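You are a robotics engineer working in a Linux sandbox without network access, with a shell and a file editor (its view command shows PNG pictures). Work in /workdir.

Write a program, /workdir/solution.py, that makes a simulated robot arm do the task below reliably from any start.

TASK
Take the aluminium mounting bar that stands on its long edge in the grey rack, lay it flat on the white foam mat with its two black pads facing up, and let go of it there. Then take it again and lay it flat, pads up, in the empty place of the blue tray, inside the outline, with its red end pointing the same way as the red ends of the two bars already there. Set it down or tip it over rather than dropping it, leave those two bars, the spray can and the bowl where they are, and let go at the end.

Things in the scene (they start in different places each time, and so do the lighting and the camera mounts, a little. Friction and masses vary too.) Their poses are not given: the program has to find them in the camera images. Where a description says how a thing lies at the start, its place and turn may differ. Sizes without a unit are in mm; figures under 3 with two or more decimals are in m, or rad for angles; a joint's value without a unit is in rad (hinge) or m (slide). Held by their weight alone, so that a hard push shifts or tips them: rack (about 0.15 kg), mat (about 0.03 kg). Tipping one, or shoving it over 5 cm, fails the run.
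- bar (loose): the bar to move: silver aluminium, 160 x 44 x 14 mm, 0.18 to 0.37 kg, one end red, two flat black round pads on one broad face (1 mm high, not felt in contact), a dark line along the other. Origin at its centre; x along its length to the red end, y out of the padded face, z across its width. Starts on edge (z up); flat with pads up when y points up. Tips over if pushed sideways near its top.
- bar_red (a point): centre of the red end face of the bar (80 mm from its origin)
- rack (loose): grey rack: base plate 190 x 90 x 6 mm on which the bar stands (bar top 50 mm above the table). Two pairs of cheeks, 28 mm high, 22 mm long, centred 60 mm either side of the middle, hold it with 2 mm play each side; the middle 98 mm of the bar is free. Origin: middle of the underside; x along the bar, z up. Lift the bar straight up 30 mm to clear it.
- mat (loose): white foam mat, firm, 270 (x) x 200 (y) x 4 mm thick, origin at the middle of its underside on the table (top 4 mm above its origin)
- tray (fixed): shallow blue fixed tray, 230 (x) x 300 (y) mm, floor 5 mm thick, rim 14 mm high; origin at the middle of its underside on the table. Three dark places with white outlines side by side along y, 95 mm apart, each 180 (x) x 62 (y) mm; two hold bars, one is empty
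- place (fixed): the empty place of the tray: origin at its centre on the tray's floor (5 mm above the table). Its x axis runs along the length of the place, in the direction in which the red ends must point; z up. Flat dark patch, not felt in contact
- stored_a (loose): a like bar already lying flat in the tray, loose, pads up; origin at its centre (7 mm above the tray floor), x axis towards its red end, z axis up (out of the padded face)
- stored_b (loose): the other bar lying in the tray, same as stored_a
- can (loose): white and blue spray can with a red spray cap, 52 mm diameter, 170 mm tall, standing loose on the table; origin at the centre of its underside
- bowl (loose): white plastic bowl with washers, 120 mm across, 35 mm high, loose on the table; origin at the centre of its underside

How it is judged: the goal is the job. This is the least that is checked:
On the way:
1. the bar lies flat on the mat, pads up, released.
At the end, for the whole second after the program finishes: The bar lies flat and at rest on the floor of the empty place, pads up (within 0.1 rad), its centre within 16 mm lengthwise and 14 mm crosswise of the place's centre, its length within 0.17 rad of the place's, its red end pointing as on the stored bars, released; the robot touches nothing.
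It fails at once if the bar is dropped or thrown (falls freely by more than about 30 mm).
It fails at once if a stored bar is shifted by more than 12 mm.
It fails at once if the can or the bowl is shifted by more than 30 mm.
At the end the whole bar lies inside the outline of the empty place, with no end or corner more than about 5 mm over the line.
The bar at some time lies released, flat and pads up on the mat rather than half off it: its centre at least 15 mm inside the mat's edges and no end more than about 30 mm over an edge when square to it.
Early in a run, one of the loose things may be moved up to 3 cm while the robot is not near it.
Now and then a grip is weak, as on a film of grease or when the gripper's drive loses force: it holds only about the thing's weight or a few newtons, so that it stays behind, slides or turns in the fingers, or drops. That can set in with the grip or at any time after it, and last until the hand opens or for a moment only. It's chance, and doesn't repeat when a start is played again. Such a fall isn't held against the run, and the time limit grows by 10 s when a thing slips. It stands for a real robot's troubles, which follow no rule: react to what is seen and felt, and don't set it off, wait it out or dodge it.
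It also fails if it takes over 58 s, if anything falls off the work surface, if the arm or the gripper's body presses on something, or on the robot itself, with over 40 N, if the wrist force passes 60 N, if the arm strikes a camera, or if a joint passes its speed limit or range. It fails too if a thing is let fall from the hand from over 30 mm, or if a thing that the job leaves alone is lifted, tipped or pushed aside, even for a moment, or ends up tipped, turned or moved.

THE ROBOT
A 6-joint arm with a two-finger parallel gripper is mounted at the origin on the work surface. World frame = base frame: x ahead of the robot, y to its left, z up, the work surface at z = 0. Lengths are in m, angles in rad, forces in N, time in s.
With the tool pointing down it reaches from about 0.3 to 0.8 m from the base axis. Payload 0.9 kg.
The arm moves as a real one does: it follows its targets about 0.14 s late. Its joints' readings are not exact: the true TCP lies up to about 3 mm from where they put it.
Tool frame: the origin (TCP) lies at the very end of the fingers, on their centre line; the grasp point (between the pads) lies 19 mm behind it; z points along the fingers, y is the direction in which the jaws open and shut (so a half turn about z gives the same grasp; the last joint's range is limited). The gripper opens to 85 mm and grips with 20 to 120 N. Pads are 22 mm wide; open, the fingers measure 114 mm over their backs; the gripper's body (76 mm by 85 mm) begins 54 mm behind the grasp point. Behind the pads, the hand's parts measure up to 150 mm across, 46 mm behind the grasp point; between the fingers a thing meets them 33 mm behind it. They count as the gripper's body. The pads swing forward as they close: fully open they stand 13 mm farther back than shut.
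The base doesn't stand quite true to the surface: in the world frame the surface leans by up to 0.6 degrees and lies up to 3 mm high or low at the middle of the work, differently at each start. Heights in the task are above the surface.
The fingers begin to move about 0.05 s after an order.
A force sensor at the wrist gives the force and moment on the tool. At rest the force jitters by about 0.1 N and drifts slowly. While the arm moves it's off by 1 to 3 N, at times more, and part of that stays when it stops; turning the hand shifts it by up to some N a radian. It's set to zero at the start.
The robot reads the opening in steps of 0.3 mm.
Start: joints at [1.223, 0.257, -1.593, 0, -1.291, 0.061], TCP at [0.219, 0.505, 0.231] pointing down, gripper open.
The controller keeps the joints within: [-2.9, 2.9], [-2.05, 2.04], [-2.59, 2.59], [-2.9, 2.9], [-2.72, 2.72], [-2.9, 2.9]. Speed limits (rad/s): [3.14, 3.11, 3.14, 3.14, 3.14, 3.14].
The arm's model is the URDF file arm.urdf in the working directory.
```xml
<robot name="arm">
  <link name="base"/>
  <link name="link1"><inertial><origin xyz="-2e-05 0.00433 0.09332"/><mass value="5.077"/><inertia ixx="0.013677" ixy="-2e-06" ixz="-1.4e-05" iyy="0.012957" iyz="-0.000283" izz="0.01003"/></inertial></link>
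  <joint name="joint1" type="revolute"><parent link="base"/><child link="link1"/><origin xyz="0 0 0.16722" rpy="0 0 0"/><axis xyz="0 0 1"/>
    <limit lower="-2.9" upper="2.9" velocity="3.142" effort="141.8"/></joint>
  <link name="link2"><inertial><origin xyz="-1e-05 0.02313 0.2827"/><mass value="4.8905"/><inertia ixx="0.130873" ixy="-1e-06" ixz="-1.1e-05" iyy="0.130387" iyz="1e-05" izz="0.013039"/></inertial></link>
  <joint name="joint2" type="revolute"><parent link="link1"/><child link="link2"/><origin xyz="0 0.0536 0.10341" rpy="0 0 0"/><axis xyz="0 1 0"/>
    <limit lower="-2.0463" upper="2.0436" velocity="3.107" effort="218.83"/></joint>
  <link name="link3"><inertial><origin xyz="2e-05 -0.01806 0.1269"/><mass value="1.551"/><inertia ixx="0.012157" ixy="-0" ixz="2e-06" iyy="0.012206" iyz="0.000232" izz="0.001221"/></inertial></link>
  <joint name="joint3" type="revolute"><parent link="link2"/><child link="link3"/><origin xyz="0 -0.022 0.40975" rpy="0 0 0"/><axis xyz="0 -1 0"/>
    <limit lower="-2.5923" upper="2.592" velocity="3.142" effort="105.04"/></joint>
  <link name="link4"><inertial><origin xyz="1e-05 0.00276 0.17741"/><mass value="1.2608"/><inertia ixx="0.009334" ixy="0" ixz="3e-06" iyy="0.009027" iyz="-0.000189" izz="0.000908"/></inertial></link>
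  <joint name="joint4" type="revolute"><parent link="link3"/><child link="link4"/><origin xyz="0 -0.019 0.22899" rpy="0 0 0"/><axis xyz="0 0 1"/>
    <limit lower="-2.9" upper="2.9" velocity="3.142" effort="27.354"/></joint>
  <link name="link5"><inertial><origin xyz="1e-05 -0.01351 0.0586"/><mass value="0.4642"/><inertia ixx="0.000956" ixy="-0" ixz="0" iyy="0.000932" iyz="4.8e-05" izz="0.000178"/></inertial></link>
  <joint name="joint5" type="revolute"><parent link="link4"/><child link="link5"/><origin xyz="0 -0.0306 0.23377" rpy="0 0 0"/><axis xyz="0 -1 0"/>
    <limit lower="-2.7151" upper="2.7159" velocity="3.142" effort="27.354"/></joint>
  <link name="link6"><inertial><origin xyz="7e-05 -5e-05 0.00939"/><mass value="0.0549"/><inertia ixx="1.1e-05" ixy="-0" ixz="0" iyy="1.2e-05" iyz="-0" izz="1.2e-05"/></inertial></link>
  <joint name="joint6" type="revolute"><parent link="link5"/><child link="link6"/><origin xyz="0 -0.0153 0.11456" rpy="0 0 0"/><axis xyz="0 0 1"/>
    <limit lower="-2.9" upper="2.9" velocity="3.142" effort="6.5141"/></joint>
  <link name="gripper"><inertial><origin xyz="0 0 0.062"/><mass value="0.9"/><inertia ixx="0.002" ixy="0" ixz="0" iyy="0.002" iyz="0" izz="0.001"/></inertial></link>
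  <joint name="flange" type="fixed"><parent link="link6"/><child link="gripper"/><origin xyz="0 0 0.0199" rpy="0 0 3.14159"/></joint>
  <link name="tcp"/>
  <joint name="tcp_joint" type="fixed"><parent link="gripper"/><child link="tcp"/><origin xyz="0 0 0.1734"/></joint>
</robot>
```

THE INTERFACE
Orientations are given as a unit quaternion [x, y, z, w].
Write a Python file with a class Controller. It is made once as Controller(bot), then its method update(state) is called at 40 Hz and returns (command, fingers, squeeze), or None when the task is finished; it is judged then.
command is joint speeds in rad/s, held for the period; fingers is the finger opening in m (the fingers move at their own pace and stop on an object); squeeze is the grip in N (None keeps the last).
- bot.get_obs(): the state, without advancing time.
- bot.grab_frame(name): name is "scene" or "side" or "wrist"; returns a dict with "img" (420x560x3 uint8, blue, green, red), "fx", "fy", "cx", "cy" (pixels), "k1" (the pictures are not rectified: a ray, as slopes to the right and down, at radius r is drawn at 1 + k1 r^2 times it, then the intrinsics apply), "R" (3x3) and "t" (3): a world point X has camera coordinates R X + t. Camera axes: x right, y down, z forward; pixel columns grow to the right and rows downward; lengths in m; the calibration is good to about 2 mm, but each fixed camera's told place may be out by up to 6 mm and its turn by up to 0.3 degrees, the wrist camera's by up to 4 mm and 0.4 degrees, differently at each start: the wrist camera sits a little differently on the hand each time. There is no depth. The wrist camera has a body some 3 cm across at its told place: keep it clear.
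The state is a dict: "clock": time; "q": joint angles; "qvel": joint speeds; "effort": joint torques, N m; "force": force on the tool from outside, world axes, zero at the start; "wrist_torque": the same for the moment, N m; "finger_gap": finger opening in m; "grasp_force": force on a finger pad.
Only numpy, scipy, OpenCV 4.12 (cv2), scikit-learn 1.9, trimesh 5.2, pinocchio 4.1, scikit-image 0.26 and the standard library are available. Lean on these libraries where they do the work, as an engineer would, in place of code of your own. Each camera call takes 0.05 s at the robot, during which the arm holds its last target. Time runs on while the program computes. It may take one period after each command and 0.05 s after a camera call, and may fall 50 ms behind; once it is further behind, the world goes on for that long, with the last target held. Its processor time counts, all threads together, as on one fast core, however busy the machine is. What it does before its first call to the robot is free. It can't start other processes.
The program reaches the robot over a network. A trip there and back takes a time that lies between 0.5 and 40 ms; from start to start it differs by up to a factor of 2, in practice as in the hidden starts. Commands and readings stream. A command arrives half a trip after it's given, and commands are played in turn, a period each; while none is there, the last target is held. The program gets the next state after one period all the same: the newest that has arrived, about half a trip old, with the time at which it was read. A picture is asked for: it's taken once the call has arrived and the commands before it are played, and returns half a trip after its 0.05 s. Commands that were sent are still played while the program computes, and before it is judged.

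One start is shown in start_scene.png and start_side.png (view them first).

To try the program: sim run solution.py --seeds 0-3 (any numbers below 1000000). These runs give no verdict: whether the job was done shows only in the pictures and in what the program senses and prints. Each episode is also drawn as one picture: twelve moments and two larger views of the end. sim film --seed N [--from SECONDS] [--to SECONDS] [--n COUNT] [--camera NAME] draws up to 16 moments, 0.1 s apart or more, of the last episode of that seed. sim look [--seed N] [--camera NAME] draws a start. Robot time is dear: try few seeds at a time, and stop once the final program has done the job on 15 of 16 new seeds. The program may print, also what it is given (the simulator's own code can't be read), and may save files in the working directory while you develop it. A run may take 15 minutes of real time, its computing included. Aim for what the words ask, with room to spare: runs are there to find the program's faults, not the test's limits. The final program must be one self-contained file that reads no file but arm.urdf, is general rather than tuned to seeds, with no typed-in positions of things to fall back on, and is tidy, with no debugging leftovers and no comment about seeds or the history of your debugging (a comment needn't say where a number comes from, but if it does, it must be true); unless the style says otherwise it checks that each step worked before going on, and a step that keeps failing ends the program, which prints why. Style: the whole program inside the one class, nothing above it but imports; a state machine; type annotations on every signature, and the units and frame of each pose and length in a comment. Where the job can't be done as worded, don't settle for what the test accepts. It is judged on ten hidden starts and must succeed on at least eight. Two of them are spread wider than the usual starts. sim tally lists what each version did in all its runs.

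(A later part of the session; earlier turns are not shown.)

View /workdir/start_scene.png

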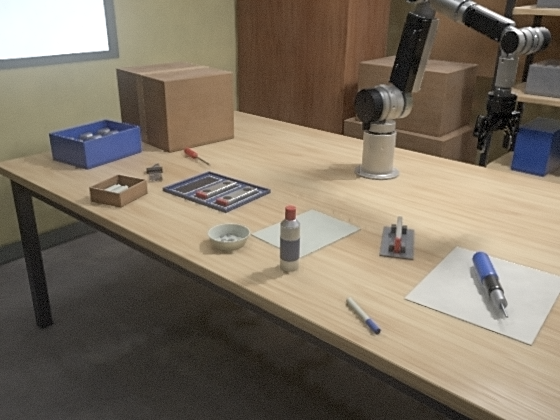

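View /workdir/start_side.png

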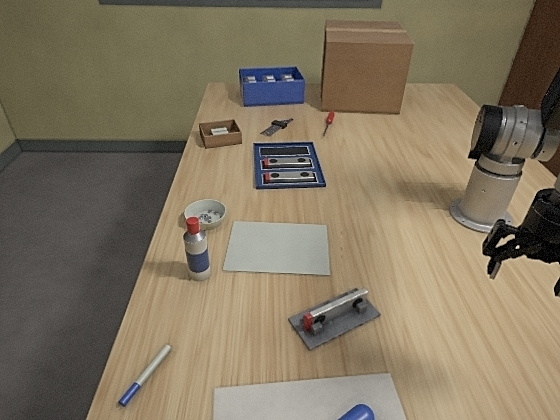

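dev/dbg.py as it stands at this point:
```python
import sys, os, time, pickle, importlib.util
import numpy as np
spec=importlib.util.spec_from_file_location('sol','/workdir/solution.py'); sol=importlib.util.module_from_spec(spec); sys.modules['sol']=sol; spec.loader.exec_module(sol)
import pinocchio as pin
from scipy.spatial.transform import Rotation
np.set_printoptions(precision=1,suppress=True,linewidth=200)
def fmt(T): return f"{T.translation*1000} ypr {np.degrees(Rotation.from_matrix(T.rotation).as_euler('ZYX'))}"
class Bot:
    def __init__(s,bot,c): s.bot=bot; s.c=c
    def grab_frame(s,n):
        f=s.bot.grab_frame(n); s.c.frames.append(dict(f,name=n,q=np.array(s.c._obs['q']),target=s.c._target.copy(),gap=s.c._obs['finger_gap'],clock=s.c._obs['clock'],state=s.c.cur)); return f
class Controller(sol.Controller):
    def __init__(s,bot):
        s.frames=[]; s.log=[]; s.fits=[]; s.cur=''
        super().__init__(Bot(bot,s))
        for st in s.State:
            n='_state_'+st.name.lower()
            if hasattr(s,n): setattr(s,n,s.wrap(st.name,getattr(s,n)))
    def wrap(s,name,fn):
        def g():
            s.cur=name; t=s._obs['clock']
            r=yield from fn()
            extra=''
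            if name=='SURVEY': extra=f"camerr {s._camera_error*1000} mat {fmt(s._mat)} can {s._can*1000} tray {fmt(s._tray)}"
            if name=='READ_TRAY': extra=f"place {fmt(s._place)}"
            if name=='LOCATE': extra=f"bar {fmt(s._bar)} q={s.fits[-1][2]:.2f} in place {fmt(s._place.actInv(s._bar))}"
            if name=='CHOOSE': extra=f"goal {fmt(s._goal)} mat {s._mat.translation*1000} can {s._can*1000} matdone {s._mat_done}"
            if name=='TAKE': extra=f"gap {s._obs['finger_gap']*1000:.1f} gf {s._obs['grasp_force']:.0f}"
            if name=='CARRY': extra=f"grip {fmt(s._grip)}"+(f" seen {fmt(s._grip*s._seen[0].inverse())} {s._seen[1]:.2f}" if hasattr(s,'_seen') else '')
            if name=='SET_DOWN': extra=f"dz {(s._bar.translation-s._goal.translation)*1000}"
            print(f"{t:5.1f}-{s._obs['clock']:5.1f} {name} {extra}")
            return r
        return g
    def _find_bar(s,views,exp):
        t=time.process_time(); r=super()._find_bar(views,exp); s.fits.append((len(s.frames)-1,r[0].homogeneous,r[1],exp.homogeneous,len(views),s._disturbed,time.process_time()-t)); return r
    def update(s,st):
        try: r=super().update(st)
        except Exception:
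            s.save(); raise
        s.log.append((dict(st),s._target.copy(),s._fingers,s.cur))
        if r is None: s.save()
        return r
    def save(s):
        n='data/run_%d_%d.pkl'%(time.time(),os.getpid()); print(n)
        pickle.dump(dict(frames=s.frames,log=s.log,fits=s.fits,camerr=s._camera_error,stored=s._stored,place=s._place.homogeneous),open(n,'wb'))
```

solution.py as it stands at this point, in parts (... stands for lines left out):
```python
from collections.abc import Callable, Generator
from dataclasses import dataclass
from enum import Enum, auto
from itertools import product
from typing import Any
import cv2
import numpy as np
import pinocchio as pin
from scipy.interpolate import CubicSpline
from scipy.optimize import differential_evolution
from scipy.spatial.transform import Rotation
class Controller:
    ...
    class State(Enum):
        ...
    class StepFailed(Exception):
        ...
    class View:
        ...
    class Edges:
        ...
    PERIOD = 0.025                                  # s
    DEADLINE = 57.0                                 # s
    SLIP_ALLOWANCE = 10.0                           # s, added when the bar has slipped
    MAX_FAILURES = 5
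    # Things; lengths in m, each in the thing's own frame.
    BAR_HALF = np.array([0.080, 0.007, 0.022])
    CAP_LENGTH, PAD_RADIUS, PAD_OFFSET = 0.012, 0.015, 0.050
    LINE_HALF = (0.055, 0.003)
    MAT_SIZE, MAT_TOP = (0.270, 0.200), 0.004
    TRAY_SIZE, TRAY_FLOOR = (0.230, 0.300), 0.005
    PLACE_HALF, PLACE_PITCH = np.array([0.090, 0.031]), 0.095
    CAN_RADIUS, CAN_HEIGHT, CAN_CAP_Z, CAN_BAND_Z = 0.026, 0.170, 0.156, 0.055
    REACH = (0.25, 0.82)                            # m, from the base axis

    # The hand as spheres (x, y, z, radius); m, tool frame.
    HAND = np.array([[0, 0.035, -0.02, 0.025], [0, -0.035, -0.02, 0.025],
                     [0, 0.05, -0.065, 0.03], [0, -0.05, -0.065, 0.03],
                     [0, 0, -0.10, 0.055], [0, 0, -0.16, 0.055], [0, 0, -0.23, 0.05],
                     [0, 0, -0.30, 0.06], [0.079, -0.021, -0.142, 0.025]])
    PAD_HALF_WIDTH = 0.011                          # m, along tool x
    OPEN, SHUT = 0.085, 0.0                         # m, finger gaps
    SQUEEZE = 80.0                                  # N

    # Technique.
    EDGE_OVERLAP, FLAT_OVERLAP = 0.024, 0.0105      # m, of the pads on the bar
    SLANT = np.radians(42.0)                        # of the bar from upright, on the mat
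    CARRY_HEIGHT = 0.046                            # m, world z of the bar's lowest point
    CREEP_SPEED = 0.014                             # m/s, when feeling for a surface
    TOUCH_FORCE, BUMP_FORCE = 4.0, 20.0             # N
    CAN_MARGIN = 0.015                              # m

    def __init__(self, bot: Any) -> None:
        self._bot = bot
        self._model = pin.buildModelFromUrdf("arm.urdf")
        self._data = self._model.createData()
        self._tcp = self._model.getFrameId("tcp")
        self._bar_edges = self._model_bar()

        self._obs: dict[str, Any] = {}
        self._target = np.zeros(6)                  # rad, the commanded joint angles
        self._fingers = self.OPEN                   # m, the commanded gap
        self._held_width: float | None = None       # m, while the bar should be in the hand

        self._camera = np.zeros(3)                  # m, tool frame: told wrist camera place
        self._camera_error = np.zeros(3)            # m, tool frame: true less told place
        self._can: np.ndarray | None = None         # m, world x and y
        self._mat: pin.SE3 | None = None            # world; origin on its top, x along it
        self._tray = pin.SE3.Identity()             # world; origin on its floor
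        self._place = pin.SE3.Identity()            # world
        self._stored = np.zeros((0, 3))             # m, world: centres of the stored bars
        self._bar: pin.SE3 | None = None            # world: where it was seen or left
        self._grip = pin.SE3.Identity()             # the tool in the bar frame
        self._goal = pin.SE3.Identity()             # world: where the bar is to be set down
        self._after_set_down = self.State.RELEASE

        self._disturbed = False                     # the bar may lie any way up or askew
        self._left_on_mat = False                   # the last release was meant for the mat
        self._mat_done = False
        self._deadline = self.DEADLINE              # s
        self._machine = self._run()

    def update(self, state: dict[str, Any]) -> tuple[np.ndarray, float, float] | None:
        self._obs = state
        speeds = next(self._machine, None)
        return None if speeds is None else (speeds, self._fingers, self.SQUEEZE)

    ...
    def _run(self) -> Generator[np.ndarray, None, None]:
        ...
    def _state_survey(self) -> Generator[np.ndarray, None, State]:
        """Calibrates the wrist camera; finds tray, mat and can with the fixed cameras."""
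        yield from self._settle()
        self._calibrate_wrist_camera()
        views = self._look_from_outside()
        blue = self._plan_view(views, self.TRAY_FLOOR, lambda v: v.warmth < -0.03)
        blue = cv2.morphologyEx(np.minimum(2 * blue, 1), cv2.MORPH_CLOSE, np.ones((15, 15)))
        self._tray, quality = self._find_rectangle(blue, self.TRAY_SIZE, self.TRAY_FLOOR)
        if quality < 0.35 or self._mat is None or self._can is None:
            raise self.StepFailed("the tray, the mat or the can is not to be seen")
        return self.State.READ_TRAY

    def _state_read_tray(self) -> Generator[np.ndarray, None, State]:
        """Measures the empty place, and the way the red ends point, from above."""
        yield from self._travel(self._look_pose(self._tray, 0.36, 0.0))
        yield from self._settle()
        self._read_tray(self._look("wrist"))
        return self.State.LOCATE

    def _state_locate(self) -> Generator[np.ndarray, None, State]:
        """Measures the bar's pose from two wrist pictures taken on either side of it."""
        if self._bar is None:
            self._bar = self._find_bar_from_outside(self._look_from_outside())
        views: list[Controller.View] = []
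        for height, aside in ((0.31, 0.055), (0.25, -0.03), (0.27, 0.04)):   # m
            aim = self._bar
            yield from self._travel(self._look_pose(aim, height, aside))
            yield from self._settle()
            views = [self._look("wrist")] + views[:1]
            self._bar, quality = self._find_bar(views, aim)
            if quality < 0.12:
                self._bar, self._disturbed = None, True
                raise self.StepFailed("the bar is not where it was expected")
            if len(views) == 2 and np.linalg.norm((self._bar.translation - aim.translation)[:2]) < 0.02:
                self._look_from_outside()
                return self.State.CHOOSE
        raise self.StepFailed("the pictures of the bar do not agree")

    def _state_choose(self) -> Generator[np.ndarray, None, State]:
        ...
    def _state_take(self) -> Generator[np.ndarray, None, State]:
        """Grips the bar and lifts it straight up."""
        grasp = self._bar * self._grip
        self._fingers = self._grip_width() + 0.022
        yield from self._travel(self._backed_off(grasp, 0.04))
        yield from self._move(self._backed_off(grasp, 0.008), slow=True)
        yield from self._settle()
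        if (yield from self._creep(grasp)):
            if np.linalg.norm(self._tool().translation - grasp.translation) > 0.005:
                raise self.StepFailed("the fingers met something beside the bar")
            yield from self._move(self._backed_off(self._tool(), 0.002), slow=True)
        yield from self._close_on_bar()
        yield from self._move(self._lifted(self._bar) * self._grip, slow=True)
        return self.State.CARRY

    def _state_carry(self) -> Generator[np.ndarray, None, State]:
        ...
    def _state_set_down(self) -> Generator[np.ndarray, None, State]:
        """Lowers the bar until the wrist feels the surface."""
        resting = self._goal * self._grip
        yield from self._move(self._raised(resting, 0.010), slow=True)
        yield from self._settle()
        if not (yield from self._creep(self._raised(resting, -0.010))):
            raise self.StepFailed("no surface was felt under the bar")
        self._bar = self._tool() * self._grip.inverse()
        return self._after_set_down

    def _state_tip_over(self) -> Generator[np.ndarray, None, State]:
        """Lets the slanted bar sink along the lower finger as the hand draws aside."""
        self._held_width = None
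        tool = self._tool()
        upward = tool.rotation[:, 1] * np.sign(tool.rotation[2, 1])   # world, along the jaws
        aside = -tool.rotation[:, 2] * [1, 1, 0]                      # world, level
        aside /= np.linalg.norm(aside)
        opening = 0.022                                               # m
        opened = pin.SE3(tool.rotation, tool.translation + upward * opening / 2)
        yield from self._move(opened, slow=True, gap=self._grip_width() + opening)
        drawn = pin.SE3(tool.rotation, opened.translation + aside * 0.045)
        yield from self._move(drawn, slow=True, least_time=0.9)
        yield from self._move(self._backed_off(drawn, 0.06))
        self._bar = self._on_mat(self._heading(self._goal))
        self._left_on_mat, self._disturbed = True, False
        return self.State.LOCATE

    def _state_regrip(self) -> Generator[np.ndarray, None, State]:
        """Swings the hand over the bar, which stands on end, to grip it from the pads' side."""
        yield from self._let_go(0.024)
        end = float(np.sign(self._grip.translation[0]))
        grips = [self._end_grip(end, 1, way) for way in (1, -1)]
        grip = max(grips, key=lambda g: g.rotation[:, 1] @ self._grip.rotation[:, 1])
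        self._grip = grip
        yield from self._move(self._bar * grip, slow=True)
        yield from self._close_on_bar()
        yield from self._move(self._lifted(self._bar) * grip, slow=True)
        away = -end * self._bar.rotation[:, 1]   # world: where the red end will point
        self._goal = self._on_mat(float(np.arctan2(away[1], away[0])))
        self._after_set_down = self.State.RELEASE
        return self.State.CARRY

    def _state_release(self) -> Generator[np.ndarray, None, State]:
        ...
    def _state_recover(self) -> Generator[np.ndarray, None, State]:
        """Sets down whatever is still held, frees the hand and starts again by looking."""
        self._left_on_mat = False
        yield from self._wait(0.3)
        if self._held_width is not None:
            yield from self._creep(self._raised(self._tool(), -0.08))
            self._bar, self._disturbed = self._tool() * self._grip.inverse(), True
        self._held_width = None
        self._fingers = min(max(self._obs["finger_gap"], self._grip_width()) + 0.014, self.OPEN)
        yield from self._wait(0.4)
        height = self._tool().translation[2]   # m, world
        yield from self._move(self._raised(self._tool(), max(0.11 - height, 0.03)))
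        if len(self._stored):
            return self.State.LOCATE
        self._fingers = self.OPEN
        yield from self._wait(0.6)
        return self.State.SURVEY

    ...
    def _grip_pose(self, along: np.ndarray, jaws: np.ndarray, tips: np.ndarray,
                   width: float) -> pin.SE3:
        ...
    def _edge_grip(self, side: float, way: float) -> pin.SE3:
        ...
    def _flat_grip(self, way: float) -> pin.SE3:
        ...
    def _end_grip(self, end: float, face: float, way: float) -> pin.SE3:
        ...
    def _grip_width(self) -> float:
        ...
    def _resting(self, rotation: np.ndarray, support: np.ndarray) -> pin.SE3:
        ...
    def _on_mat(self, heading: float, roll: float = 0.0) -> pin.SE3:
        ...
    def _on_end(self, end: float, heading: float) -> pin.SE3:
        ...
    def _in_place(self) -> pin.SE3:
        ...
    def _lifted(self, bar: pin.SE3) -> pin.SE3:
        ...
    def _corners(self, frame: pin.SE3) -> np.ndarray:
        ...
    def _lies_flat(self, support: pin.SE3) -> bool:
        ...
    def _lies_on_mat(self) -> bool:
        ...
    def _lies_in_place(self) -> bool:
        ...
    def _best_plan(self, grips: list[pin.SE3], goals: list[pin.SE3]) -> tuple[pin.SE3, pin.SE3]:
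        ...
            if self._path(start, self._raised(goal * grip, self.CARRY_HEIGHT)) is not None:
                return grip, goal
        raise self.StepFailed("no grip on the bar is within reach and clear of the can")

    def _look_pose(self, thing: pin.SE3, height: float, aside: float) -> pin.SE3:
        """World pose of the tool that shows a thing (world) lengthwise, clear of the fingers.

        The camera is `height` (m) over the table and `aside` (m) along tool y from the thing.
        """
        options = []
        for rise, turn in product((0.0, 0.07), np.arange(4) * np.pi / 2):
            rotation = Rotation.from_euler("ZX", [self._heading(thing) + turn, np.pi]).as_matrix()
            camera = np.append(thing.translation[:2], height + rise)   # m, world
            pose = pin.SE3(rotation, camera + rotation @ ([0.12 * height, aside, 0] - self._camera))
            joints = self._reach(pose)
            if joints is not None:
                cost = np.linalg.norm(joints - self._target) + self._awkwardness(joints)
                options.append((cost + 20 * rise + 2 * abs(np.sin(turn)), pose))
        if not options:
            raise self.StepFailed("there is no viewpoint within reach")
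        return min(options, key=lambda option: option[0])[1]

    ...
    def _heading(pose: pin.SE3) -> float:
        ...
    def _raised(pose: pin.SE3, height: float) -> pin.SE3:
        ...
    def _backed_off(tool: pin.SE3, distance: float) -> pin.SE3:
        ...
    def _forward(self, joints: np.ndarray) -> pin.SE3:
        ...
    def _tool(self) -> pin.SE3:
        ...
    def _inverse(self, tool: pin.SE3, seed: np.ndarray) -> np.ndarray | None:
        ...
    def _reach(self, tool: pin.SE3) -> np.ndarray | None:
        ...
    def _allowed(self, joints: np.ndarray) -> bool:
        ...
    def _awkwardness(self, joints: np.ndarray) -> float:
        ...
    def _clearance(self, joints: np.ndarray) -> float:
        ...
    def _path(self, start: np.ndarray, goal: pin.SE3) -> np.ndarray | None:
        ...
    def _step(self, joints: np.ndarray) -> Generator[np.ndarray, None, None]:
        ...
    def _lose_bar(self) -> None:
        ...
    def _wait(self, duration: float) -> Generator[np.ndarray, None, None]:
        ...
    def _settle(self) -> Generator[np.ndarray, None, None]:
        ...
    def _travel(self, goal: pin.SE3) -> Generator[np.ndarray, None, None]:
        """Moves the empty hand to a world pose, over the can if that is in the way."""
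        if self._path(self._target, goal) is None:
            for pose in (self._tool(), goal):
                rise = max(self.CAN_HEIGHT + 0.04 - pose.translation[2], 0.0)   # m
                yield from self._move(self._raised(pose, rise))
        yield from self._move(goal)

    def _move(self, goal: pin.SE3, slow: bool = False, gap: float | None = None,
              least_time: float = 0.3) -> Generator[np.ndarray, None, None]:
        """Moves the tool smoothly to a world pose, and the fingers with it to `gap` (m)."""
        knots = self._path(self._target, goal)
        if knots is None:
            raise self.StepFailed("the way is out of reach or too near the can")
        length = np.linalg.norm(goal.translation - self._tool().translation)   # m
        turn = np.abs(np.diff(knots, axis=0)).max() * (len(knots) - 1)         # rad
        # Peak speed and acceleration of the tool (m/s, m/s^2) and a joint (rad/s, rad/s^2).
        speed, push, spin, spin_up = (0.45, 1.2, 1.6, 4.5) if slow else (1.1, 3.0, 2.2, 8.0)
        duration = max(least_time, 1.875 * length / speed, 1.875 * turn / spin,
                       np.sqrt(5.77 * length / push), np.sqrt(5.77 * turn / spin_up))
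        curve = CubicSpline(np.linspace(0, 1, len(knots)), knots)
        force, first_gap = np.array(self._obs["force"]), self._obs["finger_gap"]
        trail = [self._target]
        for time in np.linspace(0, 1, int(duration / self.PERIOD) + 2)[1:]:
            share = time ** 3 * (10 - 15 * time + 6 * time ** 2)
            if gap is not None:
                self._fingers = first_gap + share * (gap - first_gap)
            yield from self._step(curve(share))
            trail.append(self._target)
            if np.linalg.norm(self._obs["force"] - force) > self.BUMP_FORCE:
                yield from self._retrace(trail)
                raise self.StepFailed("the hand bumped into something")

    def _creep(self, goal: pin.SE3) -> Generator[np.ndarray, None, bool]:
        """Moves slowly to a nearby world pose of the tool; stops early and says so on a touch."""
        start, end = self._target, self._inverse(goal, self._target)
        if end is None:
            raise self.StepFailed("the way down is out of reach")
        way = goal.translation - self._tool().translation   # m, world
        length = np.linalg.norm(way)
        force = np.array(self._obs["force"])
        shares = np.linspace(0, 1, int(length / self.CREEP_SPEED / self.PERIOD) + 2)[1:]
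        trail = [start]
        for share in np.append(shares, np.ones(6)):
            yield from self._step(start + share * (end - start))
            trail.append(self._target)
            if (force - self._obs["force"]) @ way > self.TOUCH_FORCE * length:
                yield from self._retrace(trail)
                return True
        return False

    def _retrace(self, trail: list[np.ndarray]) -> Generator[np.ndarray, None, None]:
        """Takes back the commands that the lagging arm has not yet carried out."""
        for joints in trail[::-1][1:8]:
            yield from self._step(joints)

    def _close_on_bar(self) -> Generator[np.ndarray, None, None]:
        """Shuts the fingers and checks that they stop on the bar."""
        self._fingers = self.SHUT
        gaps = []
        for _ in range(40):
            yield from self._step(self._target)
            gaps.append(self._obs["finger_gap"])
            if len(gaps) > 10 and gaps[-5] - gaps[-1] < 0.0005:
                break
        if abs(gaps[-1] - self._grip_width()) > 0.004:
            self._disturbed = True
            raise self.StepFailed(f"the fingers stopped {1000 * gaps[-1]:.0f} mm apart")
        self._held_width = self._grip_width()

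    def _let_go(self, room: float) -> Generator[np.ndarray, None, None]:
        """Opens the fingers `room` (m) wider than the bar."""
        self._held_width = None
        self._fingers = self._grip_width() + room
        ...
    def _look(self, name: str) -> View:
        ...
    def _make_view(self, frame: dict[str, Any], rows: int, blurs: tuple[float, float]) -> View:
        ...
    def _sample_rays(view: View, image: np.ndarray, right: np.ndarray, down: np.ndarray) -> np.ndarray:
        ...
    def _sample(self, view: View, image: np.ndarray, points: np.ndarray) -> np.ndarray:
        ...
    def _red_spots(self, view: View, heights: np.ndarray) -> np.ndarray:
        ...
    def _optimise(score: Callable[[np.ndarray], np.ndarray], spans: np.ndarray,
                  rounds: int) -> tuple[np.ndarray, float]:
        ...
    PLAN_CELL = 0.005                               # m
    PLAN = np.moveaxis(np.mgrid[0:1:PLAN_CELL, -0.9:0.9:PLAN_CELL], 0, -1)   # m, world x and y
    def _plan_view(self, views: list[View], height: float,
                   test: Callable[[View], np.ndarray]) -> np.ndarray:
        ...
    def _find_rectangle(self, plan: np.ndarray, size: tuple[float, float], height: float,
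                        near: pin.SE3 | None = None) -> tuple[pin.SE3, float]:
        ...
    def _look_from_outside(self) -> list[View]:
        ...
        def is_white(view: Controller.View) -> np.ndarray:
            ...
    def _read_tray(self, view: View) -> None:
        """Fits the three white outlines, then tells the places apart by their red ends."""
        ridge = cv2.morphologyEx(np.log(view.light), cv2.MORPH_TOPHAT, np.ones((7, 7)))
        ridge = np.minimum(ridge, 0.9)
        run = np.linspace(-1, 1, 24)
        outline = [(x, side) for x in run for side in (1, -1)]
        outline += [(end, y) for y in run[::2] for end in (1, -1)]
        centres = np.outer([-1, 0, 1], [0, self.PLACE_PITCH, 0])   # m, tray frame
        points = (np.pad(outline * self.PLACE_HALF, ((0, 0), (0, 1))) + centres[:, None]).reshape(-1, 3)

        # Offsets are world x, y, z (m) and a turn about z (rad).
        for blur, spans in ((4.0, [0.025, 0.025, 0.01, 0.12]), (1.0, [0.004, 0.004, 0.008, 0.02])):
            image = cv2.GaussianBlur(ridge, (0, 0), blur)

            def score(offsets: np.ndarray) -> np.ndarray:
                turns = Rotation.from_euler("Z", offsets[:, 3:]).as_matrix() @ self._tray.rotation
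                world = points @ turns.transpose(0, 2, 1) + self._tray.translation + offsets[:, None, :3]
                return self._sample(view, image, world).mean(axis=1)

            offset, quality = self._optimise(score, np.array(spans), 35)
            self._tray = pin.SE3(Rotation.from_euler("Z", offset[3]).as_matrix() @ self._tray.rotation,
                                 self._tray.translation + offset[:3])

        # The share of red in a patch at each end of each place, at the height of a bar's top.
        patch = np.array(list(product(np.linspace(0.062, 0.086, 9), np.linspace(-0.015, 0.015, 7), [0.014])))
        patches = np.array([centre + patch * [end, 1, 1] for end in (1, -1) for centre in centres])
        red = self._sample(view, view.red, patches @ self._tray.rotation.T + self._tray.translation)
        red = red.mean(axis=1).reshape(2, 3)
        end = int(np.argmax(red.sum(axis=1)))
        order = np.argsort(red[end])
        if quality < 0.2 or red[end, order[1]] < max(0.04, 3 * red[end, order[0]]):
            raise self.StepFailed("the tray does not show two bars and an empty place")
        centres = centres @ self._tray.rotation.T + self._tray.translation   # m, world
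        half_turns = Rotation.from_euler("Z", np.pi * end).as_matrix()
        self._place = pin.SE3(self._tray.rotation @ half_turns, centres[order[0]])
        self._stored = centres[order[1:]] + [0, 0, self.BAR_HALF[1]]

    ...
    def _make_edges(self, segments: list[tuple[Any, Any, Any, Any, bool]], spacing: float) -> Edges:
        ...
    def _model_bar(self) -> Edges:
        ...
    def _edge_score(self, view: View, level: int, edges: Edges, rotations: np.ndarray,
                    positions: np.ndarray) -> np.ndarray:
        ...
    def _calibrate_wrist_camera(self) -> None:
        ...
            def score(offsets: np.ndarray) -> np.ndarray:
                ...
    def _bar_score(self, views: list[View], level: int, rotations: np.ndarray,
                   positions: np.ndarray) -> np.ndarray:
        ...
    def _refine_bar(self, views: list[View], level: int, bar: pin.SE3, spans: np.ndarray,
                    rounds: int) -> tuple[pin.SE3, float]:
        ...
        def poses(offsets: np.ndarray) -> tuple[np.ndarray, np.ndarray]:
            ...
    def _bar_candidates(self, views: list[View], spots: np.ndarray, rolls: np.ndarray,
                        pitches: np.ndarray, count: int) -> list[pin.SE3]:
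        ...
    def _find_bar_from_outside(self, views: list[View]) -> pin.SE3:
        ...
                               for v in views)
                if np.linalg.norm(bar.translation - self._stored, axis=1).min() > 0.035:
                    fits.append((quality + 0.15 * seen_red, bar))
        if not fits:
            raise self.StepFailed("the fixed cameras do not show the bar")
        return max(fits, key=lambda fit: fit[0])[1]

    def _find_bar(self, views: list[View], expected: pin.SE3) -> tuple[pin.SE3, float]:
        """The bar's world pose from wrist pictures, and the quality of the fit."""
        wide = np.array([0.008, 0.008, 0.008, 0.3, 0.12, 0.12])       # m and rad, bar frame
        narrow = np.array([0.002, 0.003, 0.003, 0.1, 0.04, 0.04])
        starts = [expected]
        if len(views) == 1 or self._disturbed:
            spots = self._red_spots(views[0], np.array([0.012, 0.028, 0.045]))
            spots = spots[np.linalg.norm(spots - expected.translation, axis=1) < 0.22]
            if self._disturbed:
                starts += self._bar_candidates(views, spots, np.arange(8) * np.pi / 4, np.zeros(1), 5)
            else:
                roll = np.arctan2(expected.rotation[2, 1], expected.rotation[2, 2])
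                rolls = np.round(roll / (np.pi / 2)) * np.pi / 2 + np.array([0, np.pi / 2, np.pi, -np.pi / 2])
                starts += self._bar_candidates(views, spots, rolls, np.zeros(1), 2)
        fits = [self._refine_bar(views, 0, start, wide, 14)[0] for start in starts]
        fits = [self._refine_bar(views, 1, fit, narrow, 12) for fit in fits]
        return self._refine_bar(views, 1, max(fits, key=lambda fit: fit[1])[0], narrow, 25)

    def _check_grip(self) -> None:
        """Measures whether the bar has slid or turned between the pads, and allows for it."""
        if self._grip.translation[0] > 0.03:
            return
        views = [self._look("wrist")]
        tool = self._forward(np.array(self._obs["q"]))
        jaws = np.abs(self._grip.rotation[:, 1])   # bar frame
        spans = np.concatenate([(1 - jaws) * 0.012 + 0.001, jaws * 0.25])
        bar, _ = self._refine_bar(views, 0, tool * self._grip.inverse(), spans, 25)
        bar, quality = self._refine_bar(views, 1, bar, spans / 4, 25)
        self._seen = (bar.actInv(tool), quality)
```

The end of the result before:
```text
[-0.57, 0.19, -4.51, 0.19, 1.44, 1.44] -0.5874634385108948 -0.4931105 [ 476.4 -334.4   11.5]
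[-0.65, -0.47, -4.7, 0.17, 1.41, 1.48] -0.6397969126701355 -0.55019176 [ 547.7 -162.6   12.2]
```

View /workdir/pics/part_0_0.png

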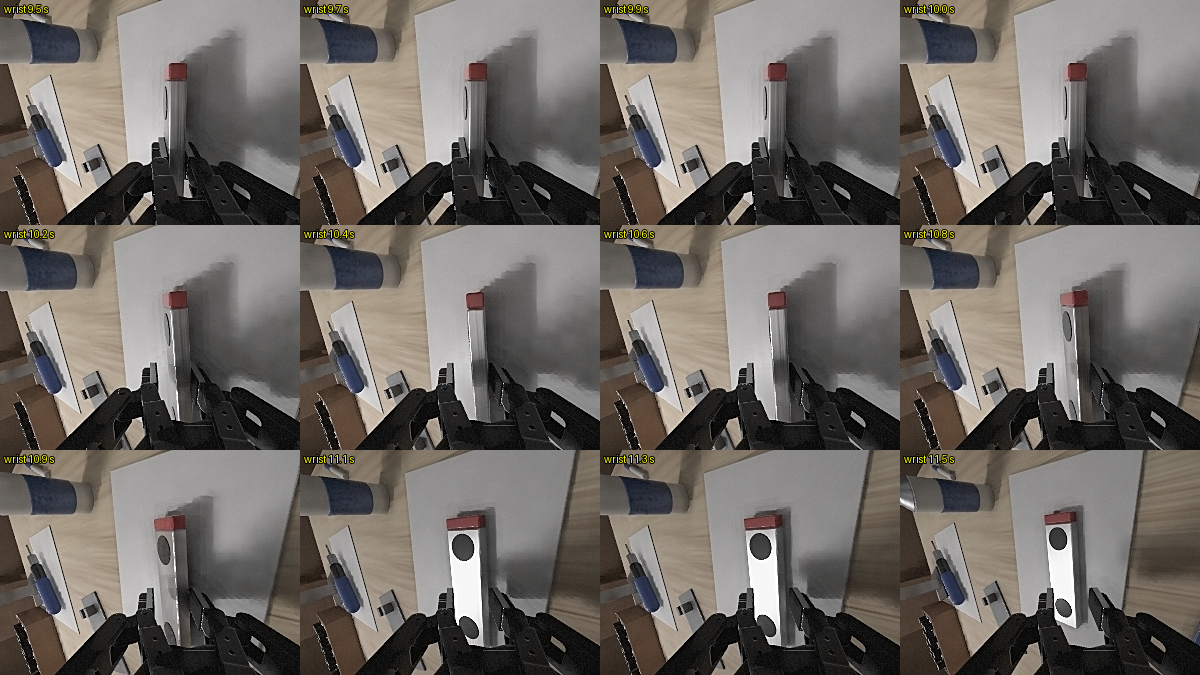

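```bash
cd /workdir; cat > dev/ed.py <<'E'
class Ed:
    def __init__(s,p='/workdir/solution.py'): s.p=p; s.s=open(p).read()
    def r(s,a,b):
        assert s.s.count(a)==1,(s.s.count(a),a); s.s=s.s.replace(a,b)
    def between(s,a,b,new):
        assert s.s.count(a)==1,(s.s.count(a),a); i=s.s.index(a); j=len(s.s) if b is None else s.s.index(b,i); s.s=s.s[:i]+new+s.s[j:]
    def w(s): open(s.p,'w').write(s.s)
E
cat > dev/e1.py <<'E'
from ed import *
e=Ed()
e.r("    SQUEEZE = 80.0                                  # N\n","    LIGHT_GRIP, FIRM_GRIP = 24.0, 70.0              # N\n")
e.r("    CREEP_SPEED = 0.014                             # m/s, when feeling for a surface\n","    LOWER_SPEED, CREEP_SPEED = 0.045, 0.014         # m/s, when feeling for a surface\n")
e.r("self._fingers, self.SQUEEZE)","self._fingers, self._squeeze)")
e.r("        self._held_width: float | None = None ","        self._squeeze = self.LIGHT_GRIP             # N\n        self._held_width: float | None = None ")
e.r("""        yield from self._close_on_bar()
        yield from self._move(self._lifted(self._bar) * self._grip, slow=True)
""","        yield from self._grip_and_lift()\n")
e.r("""        yield from self._close_on_bar()
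        yield from self._move(self._lifted(self._bar) * grip, slow=True)
""","        yield from self._grip_and_lift()\n")
e.r('''    def _close_on_bar(self) -> Generator[np.ndarray, None, None]:
        """Shuts the fingers and checks that they stop on the bar."""
        self._fingers = self.SHUT
''','''    def _grip_and_lift(self) -> Generator[np.ndarray, None, None]:
        """Shuts the fingers, checks that they stop on the bar and lifts it straight up.

        The pads swing forward as they squeeze, so the grip is light until the bar is free.
        """
        self._fingers, self._squeeze = self.SHUT, self.LIGHT_GRIP
''')
e.r("""        self._held_width = self._grip_width()
""","""        self._held_width = self._grip_width()
        lifted = self._lifted(self._bar) * self._grip
        yield from self._move(self._raised(self._tool(), 0.003), least_time=0.15)
        self._squeeze = self.FIRM_GRIP
        yield from self._move(lifted, slow=True)
""")
e.r("""        yield from self._move(self._raised(resting, 0.010), slow=True)
        yield from self._settle()
        if not (yield from self._creep(self._raised(resting, -0.010))):
""","""        if not (yield from self._feel(self._raised(resting, -0.009), 0.018)):
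""")
e.r("""        yield from self._move(self._backed_off(grasp, 0.008), slow=True)
        yield from self._settle()
        if (yield from self._creep(grasp)):
            if np.linalg.norm(self._tool().translation - grasp.translation) > 0.005:
""","""        yield from self._settle()
        if (yield from self._feel(grasp, 0.004)):
            if np.linalg.norm(self._tool().translation - grasp.translation) > 0.005:
""")
e.r("self._travel(self._backed_off(grasp, 0.04))","self._travel(self._backed_off(grasp, 0.032))")
e.r("yield from self._creep(self._raised(self._tool(), -0.08))","yield from self._feel(self._raised(self._tool(), -0.08), 0.0)")
e.between("    def _creep(self","    def _grip_and_lift",'''    def _feel(self, goal: pin.SE3, creep: float) -> Generator[np.ndarray, None, bool]:
        """Moves slowly to a nearby world pose of the tool, slower for the last `creep` (m).

        Stops early, and says so, when the wrist feels a touch.
        """
        start = self._target
        knots = self._path(start, goal)
        if knots is None:
            raise self.StepFailed("the way down is out of reach or too near the can")
        curve = CubicSpline(np.linspace(0, 1, len(knots)), knots)
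        way = goal.translation - self._tool().translation   # m, world
        length = np.linalg.norm(way)
        distances = np.concatenate([np.arange(0, length - creep, self.LOWER_SPEED * self.PERIOD),
                                    np.arange(length - creep, length, self.CREEP_SPEED * self.PERIOD),
                                    np.full(8, length)])
        force = np.array(self._obs["force"])
        for distance in distances[distances > 0]:
            yield from self._step(curve(distance / length))
            if (force - self._obs["force"]) @ way > self.TOUCH_FORCE * length:
                yield from self._halt()
                return True
        return False

    def _halt(self) -> Generator[np.ndarray, None, None]:
        """Brings the target back to where the lagging arm is now."""
        start, here = self._target, np.array(self._obs["q"])
        periods = int(np.abs(here - start).max() / (2.0 * self.PERIOD)) + 1   # at most 2 rad/s
        for joints in np.linspace(start, here, periods + 1)[1:]:
            yield from self._step(joints)
        yield from self._wait(0.15)

''')
e.r("""    def _move(self, goal: pin.SE3, slow: bool = False, gap: float | None = None,
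              least_time: float = 0.3) -> Generator[np.ndarray, None, None]:
        \"\"\"Moves the tool smoothly to a world pose, and the fingers with it to `gap` (m).\"\"\"
""","""    def _move(self, goal: pin.SE3, slow: bool = False,
              least_time: float = 0.3) -> Generator[np.ndarray, None, None]:
        \"\"\"Moves the tool smoothly to a world pose, taking at least `least_time` (s).\"\"\"
""")
e.between("        force, first_gap = np.array","                raise self.StepFailed(\"the hand bumped",'''        limit = np.linalg.norm(self._obs["force"]) + self.BUMP_FORCE
        for time in np.linspace(0, 1, int(duration / self.PERIOD) + 2)[1:]:
            yield from self._step(curve(time ** 3 * (10 - 15 * time + 6 * time ** 2)))
            if np.linalg.norm(self._obs["force"]) > limit:
                yield from self._halt()
''')
e.r('''        self._held_width = None
        tool = self._tool()
''','''        tool = self._tool()
''')
e.r("""        opened = pin.SE3(tool.rotation, tool.translation + upward * opening / 2)
        yield from self._move(opened, slow=True, gap=self._grip_width() + opening)
""","""        yield from self._let_go(opening / 2)
        opened = pin.SE3(tool.rotation, tool.translation + upward * opening / 2)
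        yield from self._move(opened, slow=True)
        self._fingers = self._grip_width() + opening
""")
e.r("np.pad(outline * self.PLACE_HALF, ","np.pad(outline * (self.PLACE_HALF + self.OUTLINE_WIDTH / 2), ")
e.r("    CAN_RADIUS, CAN_H","    OUTLINE_WIDTH = 0.003\n    CAN_RADIUS, CAN_H")
e.r("for height, aside in ((0.31, 0.055), (0.25, -0.03), (0.27, 0.04)):","for height, aside in ((0.30, 0.06), (0.25, -0.035), (0.26, 0.05)):")
e.r("The camera is `height` (m) over the table and `aside` (m) along tool y from the thing.","The camera is `height` (m) above the thing and `aside` (m) from it along tool y.")
e.r("camera = np.append(thing.translation[:2], height + rise) ","camera = thing.translation + [0, 0, height + rise] ")
e.r("[0.12 * height, aside, 0]","[0.14 * height, aside, 0]")
e.between("    def _find_bar(self","    def _check_grip",'''    def _best_fit(self, views: list[View], starts: list[pin.SE3], level: bool) -> tuple[pin.SE3, float]:
        """The best world pose of the bar near any of the starts; a level one only turns about z."""
        def spans(bar: pin.SE3, shift: float, turn: float) -> np.ndarray:
            turns = np.abs(bar.rotation[2]).round() if level else np.array([4, 2, 2])
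            return np.concatenate([np.full(3, shift), turn * turns])

        fits = [self._refine_bar(views, 0, bar, spans(bar, 0.010, 0.06), 14)[0] for bar in starts]
        fits = [self._refine_bar(views, 1, bar, spans(bar, 0.004, 0.02), 14) for bar in fits]
        bar = max(fits, key=lambda fit: fit[1])[0]
        return self._refine_bar(views, 1, bar, spans(bar, 0.002, 0.01), 20)

    def _find_bar(self, views: list[View], expected: pin.SE3) -> tuple[pin.SE3, float]:
        """The bar's world pose from wrist pictures, and the quality of the fit.

        Shadows and reflections can mimic a slight tilt, so the bar is taken to lie level
        unless it may have been disturbed and a tilted pose fits clearly better.
        """
        spots = self._red_spots(views[0], np.array([0.012, 0.028, 0.045]))
        spots = spots[np.linalg.norm(spots - expected.translation, axis=1) < 0.22]
        rolls = np.zeros(1) if self._in_rack else np.arange(4) * np.pi / 2
        roll = np.arctan2(expected.rotation[2, 1], expected.rotation[2, 2])
        angles = [self._heading(expected), np.round(roll / (np.pi / 2)) * np.pi / 2]
        starts = [pin.SE3(Rotation.from_euler("ZX", angles).as_matrix(), expected.translation)]
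        starts += self._bar_candidates(views, spots, rolls, np.zeros(1), 4 if self._disturbed else 2)
        bar, quality = self._best_fit(views, starts, True)
        if self._disturbed and len(views) > 1:
            starts = [bar] + self._bar_candidates(views, spots, np.arange(12) * np.pi / 6, np.zeros(1), 4)
            tilted, tilted_quality = self._best_fit(views, starts, False)
            if tilted_quality > 1.2 * quality:
                return tilted, tilted_quality
        return bar, quality

''')
e.r("        self._disturbed = False                     #","        self._in_rack = True                        # the bar has not been gripped yet\n        self._disturbed = False                     #")
e.r("        self._fingers, self._squeeze = self.SHUT, self.LIGHT_GRIP\n","        self._fingers, self._squeeze = self.SHUT, self.LIGHT_GRIP\n        self._in_rack = False\n")
e.r("""        self._seen = (bar.actInv(tool), quality)""","""        self._seen = (bar.actInv(tool), quality, self._refine_bar(views, 1, tool * self._grip.inverse(), spans / 8, 10)[1])""")
e.r("        if self._grip.translation[0] > 0.03:","        if abs(self._grip.translation[0]) > 0.03:")
e.w()
e=Ed('/workdir/dev/dbg.py'); e.r("{s._seen[1]:.2f}","{s._seen[1]:.2f} vs {s._seen[2]:.2f}"); e.w()
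E
python dev/e1.py; sim run dev/dbg.py --seeds 0-2
```

```text
seed 0: ran (36.54 s, 1.61 s of it while the program computed)
  peaks (forces smoothed over 0.04 s; joint_speed as a share of its limit): {'wrist_N': 19.19, 'joint_speed': 0.69}
  printed:
      0.0-  0.0 SURVEY camerr [ 2.9 -1.   1.5] mat [615. 155.   4.] ypr [-5.  0.  0.] can [753.2 308.2] tray [ 540. -160.    5.] ypr [-10.   0.   0.]
    2.0 s: READ_TRAY failed: the tray does not show two bars and an empty place.
      2.0-  3.6 RECOVER 
      3.6-  3.6 SURVEY camerr [ 3.  -1.1  1.2] mat [620. 135.   4.] ypr [-5.  0.  0.] can [753.3 308.1] tray [ 540. -160.    5.] ypr [-10.   0.   0.]
    4.5 s: READ_TRAY failed: the tray does not show two bars and an empty place.
      4.5-  6.1 RECOVER 
      6.1-  6.1 SURVEY camerr [ 2.9 -1.1  1.3] mat [620. 135.   4.] ypr [-5.  0.  0.] can [753.3 308.1] tray [ 540. -160.    5.] ypr [-10.   0.   0.]
    7.0 s: READ_TRAY failed: the tray does not show two bars and an empty place.
      7.0-  8.6 RECOVER 
      8.6-  8.7 SURVEY camerr [ 3.  -1.1  1.1] mat [620. 135.   4.] ypr [-5.  0.  0.] can [753.3 308.1] tray [ 540. -160.    5.] ypr [-10.   0.   0.]
    9.5 s: READ_TRAY failed: the tray does not show two bars and an empty place.
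      9.5- 11.2 RECOVER 
     11.2- 11.2 SURVEY camerr [ 2.9 -1.1  1.2] mat [620. 135.   4.] ypr [-5.  0.  0.] can [753.3 308.1] tray [ 540. -160.    5.] ypr [-10.   0.   0.]
    12.0 s: READ_TRAY failed: the tray does not show two bars and an empty place.
     12.0- 13.7 RECOVER 
     13.7- 13.7 SURVEY camerr [ 3.  -1.1  1.2] mat [620. 135.   4.] ypr [-5.  0.  0.] can [753.2 308.2] tray [ 535. -165.    5.] ypr [-15.   0.   0.]
     13.7- 14.6 READ_TRAY place [ 547.2 -163.     7.6] ypr [-10.5   0.    0. ]
     14.6- 16.7 LOCATE bar [471.1 346.9  32.9] ypr [27.1  0.   0. ] q=0.33 in place [-167.6  487.5   25.3] ypr [37.6  0.   0. ]
     16.7- 17.0 CHOOSE goal [620. 135.  25.] ypr [-5.  0. 42.] mat [620. 135.   4.] can [753.3 308.1] matdone False
     17.0- 19.7 TAKE gap 12.8 gf 69
     19.7- 21.1 CARRY grip [-0. -0. -2.] ypr [  0.   0. 180.] seen [-0.7 -0.9 -7.4] ypr [-0.   0.3 -0. ] 0.19 vs 0.17
     21.1- 22.6 SET_DOWN dz [-0.2  0.6  4.8]
     22.6- 24.3 TIP_OVER 
     24.3- 26.2 LOCATE bar [616.8 129.3  13.1] ypr [-4.6  0.  90. ] q=0.39 in place [ 15.2 300.1   5.5] ypr [ 5.9  0.  90. ]
     26.2- 26.6 CHOOSE goal [ 547.2 -163.    14.6] ypr [-10.5  -0.   90. ] mat [620. 135.   4.] can [753.4 308.2] matdone True
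     26.6- 29.3 TAKE gap 42.3 gf 71
     29.3- 30.8 CARRY grip [-0.  -6.1 -0. ] ypr [ 0.  0. 90.] seen [ 2.  -6.2 -0.2] ypr [5. 0. 0.] 0.25 vs 0.25
     30.8- 32.6 SET_DOWN dz [ 0.6  0.1 -1. ]
     32.6- 33.1 RELEASE 
     33.1- 34.8 LOCATE bar [ 548.4 -161.3   13.7] ypr [-10.5   0.   90. ] q=0.58 in place [0.9 1.9 6. ] ypr [-0.  0. 90.]
     34.8- 35.2 CHOOSE goal [ 547.2 -163.    14.6] ypr [-10.5  -0.   90. ] mat [620. 135.   4.] can [753.4 308.2] matdone True
    Done after 35.2 s: the bar lies in its place.
    data/run_1799215393_10980.pkl
seed 1: ran (44.38 s, 3.16 s of it while the program computed)
  peaks (forces smoothed over 0.04 s; joint_speed as a share of its limit): {'wrist_N': 47.87, 'joint_speed': 0.69}
  printed:
      0.0-  0.0 SURVEY camerr [2.5 2.9 1.1] mat [590.  75.   4.] ypr [0. 0. 0.] can [720.3 264.2] tray [ 475. -350.    5.] ypr [-5.  0.  0.]
      0.0-  2.1 READ_TRAY place [ 475.8 -334.3    6.8] ypr [-0.9  0.   0. ]
      2.1-  4.9 LOCATE bar [ 484.6 -208.    12.4] ypr [-13.1   0.    0. ] q=0.15 in place [  6.7 126.4   5.6] ypr [-12.2   0.    0. ]
      4.9-  5.2 CHOOSE goal [600.  65.  25.] ypr [ 0.  0. 42.] mat [600.  65.   4.] can [720.3 264.2] matdone False
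    6.8 s: TAKE failed: the fingers met something beside the bar.
      6.8-  7.9 RECOVER 
      7.9- 10.4 LOCATE bar [ 486.5 -209.4   12.8] ypr [-15.1   0.    0. ] q=0.12 in place [  8.7 125.    6. ] ypr [-14.2   0.    0. ]
     10.4- 10.8 CHOOSE goal [600.  65.  25.] ypr [ 0.  0. 42.] mat [600.  65.   4.] can [720.4 264.1] matdone False
    12.4 s: TAKE failed: the fingers met something beside the bar.
     12.4- 13.6 RECOVER 
    14.3 s: LOCATE failed: the bar is not where it was expected.
     14.3- 15.4 RECOVER 
     15.4- 17.8 LOCATE bar [ 478.7 -247.3   21.9] ypr [-0.6  0.2 65.3] q=0.43 in place [ 1.5 87.  15.1] ypr [ 0.3  0.2 65.3]
     17.8- 18.6 CHOOSE goal [600.  65.  11.] ypr [ 0.  0. 90.] mat [600.  65.   4.] can [720.4 264.1] matdone False
    21.7 s: TAKE failed: the fingers stopped 14 mm apart.
     21.7- 22.9 RECOVER 
     22.9- 24.8 LOCATE bar [ 479.3 -264.3   12.3] ypr [-0.4  0.  90. ] q=0.49 in place [ 2.3 70.   5.5] ypr [ 0.5  0.  90. ]
     24.8- 25.6 CHOOSE goal [600.  65.  11.] ypr [30.  0. 90.] mat [600.  65.   4.] can [720.4 264. ] matdone False
     25.6- 28.3 TAKE gap 42.0 gf 71
     28.3- 29.9 CARRY grip [-0.  -6.1 -0. ] ypr [ 0.  0. 90.] seen [-0.7  4.1 -0.4] ypr [-5.3  0.   0. ] 0.20 vs 0.19
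     29.9- 31.6 SET_DOWN dz [0.5 0.2 0.3]
     31.6- 32.1 RELEASE 
     32.1- 33.8 LOCATE bar [598.9  66.8  11.8] ypr [30.  0. 90.] q=0.33 in place [116.5 403.    5. ] ypr [30.9  0.  90. ]
     33.8- 34.1 CHOOSE goal [ 475.8 -334.3   13.8] ypr [-0.9  0.  90. ] mat [600.  65.   4.] can [720.4 264. ] matdone True
     34.1- 36.9 TAKE gap 42.0 gf 71
     36.9- 38.7 CARRY grip [-0.  -6.1 -0. ] ypr [ 0.  0. 90.] seen [  1.4 -10.8  -0.4] ypr [5.9 0.  0. ] 0.22 vs 0.22
     38.7- 40.4 SET_DOWN dz [ 0.5 -0.4  1.4]
     40.4- 40.9 RELEASE 
     40.9- 42.7 LOCATE bar [ 475.8 -333.4   12.9] ypr [-0.7  0.  90. ] q=0.49 in place [-0.   0.8  6.1] ypr [ 0.3  0.  90. ]
     42.7- 43.1 CHOOSE goal [ 475.8 -334.3   13.8] ypr [-0.9  0.  90. ] mat [600.  65.   4.] can [720.4 264.1] matdone True
    Done after 43.1 s: the bar lies in its place.
    data/run_1799215397_10981.pkl
seed 2: ran (37.49 s, 3.21 s of it while the program computed)
  peaks (forces smoothed over 0.04 s; joint_speed as a share of its limit): {'wrist_N': 20.03, 'joint_speed': 0.69}
  printed:
      0.0-  0.0 SURVEY camerr [ 4.1 -0.3  0.2] mat [575.  75.   4.] ypr [-5.  0.  0.] can [760.2 260.1] tray [ 485. -310.    5.] ypr [5. 0. 0.]
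      0.0-  2.2 READ_TRAY place [ 467.4 -238.8    2.1] ypr [5. 0. 0.]
      2.2-  4.4 LOCATE bar [ 484.2 -385.1   15.1] ypr [-19.5   0.    0. ] q=0.17 in place [   3.9 -147.2   13. ] ypr [-24.5   0.    0. ]
      4.4-  4.7 CHOOSE goal [590.  85.  25.] ypr [-5.  0. 42.] mat [590.  85.   4.] can [760.1 260.5] matdone False
    7.3 s: TAKE failed: the fingers stopped 0 mm apart.
      7.3-  8.4 RECOVER 
      8.4- 11.9 LOCATE bar [ 480.9 -426.5   17.9] ypr [ 5.3  0.  90. ] q=0.37 in place [  -2.9 -188.1   15.9] ypr [ 0.3  0.  90. ]
     11.9- 12.8 CHOOSE goal [590.  85.  11.] ypr [25.  0. 90.] mat [590.  85.   4.] can [760.  260.5] matdone False
    15.2 s: TAKE failed: the bar slipped out of the fingers.
     15.2- 16.3 RECOVER 
     16.3- 18.3 LOCATE bar [ 473.4 -337.3   17.1] ypr [ 5.1  0.  90. ] q=0.37 in place [ -2.6 -98.7  15. ] ypr [ 0.1  0.  90. ]
     18.3- 19.2 CHOOSE goal [590.  85.  11.] ypr [25.  0. 90.] mat [590.  85.   4.] can [760.  260.5] matdone False
     19.2- 21.9 TAKE gap 40.6 gf 71
     21.9- 23.9 CARRY grip [-0.  -6.1 -0. ] ypr [ 0.  0. 90.] seen [ 1.6 -9.7 -0.7] ypr [3.9 0.  0. ] 0.21 vs 0.20
     23.9- 25.0 SET_DOWN dz [ 0.4 -0.   9.5]
     25.0- 25.5 RELEASE 
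     25.5- 27.2 LOCATE bar [590.2  85.7  10.3] ypr [24.8  0.  90. ] q=0.40 in place [150.6 312.6   8.2] ypr [19.8  0.  90. ]
     27.2- 27.5 CHOOSE goal [ 467.4 -238.8    9.1] ypr [ 5.  0. 90.] mat [590.  85.   4.] can [759.9 260.7] matdone True
     27.5- 30.3 TAKE gap 42.0 gf 71
     30.3- 31.8 CARRY grip [-0.  -6.1 -0. ] ypr [ 0.  0. 90.] seen [ 0.1 -1.4 -0.4] ypr [4.6 0.  0. ] 0.23 vs 0.23
     31.8- 33.6 SET_DOWN dz [ 0.5 -0.3  0.8]
     33.6- 34.1 RELEASE 
     34.1- 35.9 LOCATE bar [ 466.9 -238.9    8.4] ypr [ 4.8  0.  90. ] q=0.56 in place [-0.5 -0.1  6.3] ypr [-0.1  0.  90. ]
     35.9- 36.2 CHOOSE goal [ 467.4 -238.8    9.1] ypr [ 5.  0. 90.] mat [590.  85.   4.] can [760.1 260.5] matdone True
    Done after 36.2 s: the bar lies in its place.
    data/run_1799215393_10982.pkl
seed 0 drawn, picture: /workdir/pics/film_11_0.png
seed 1 drawn, picture: /workdir/pics/film_11_1.png
seed 2 drawn, picture: /workdir/pics/film_11_2.png
3 run
```

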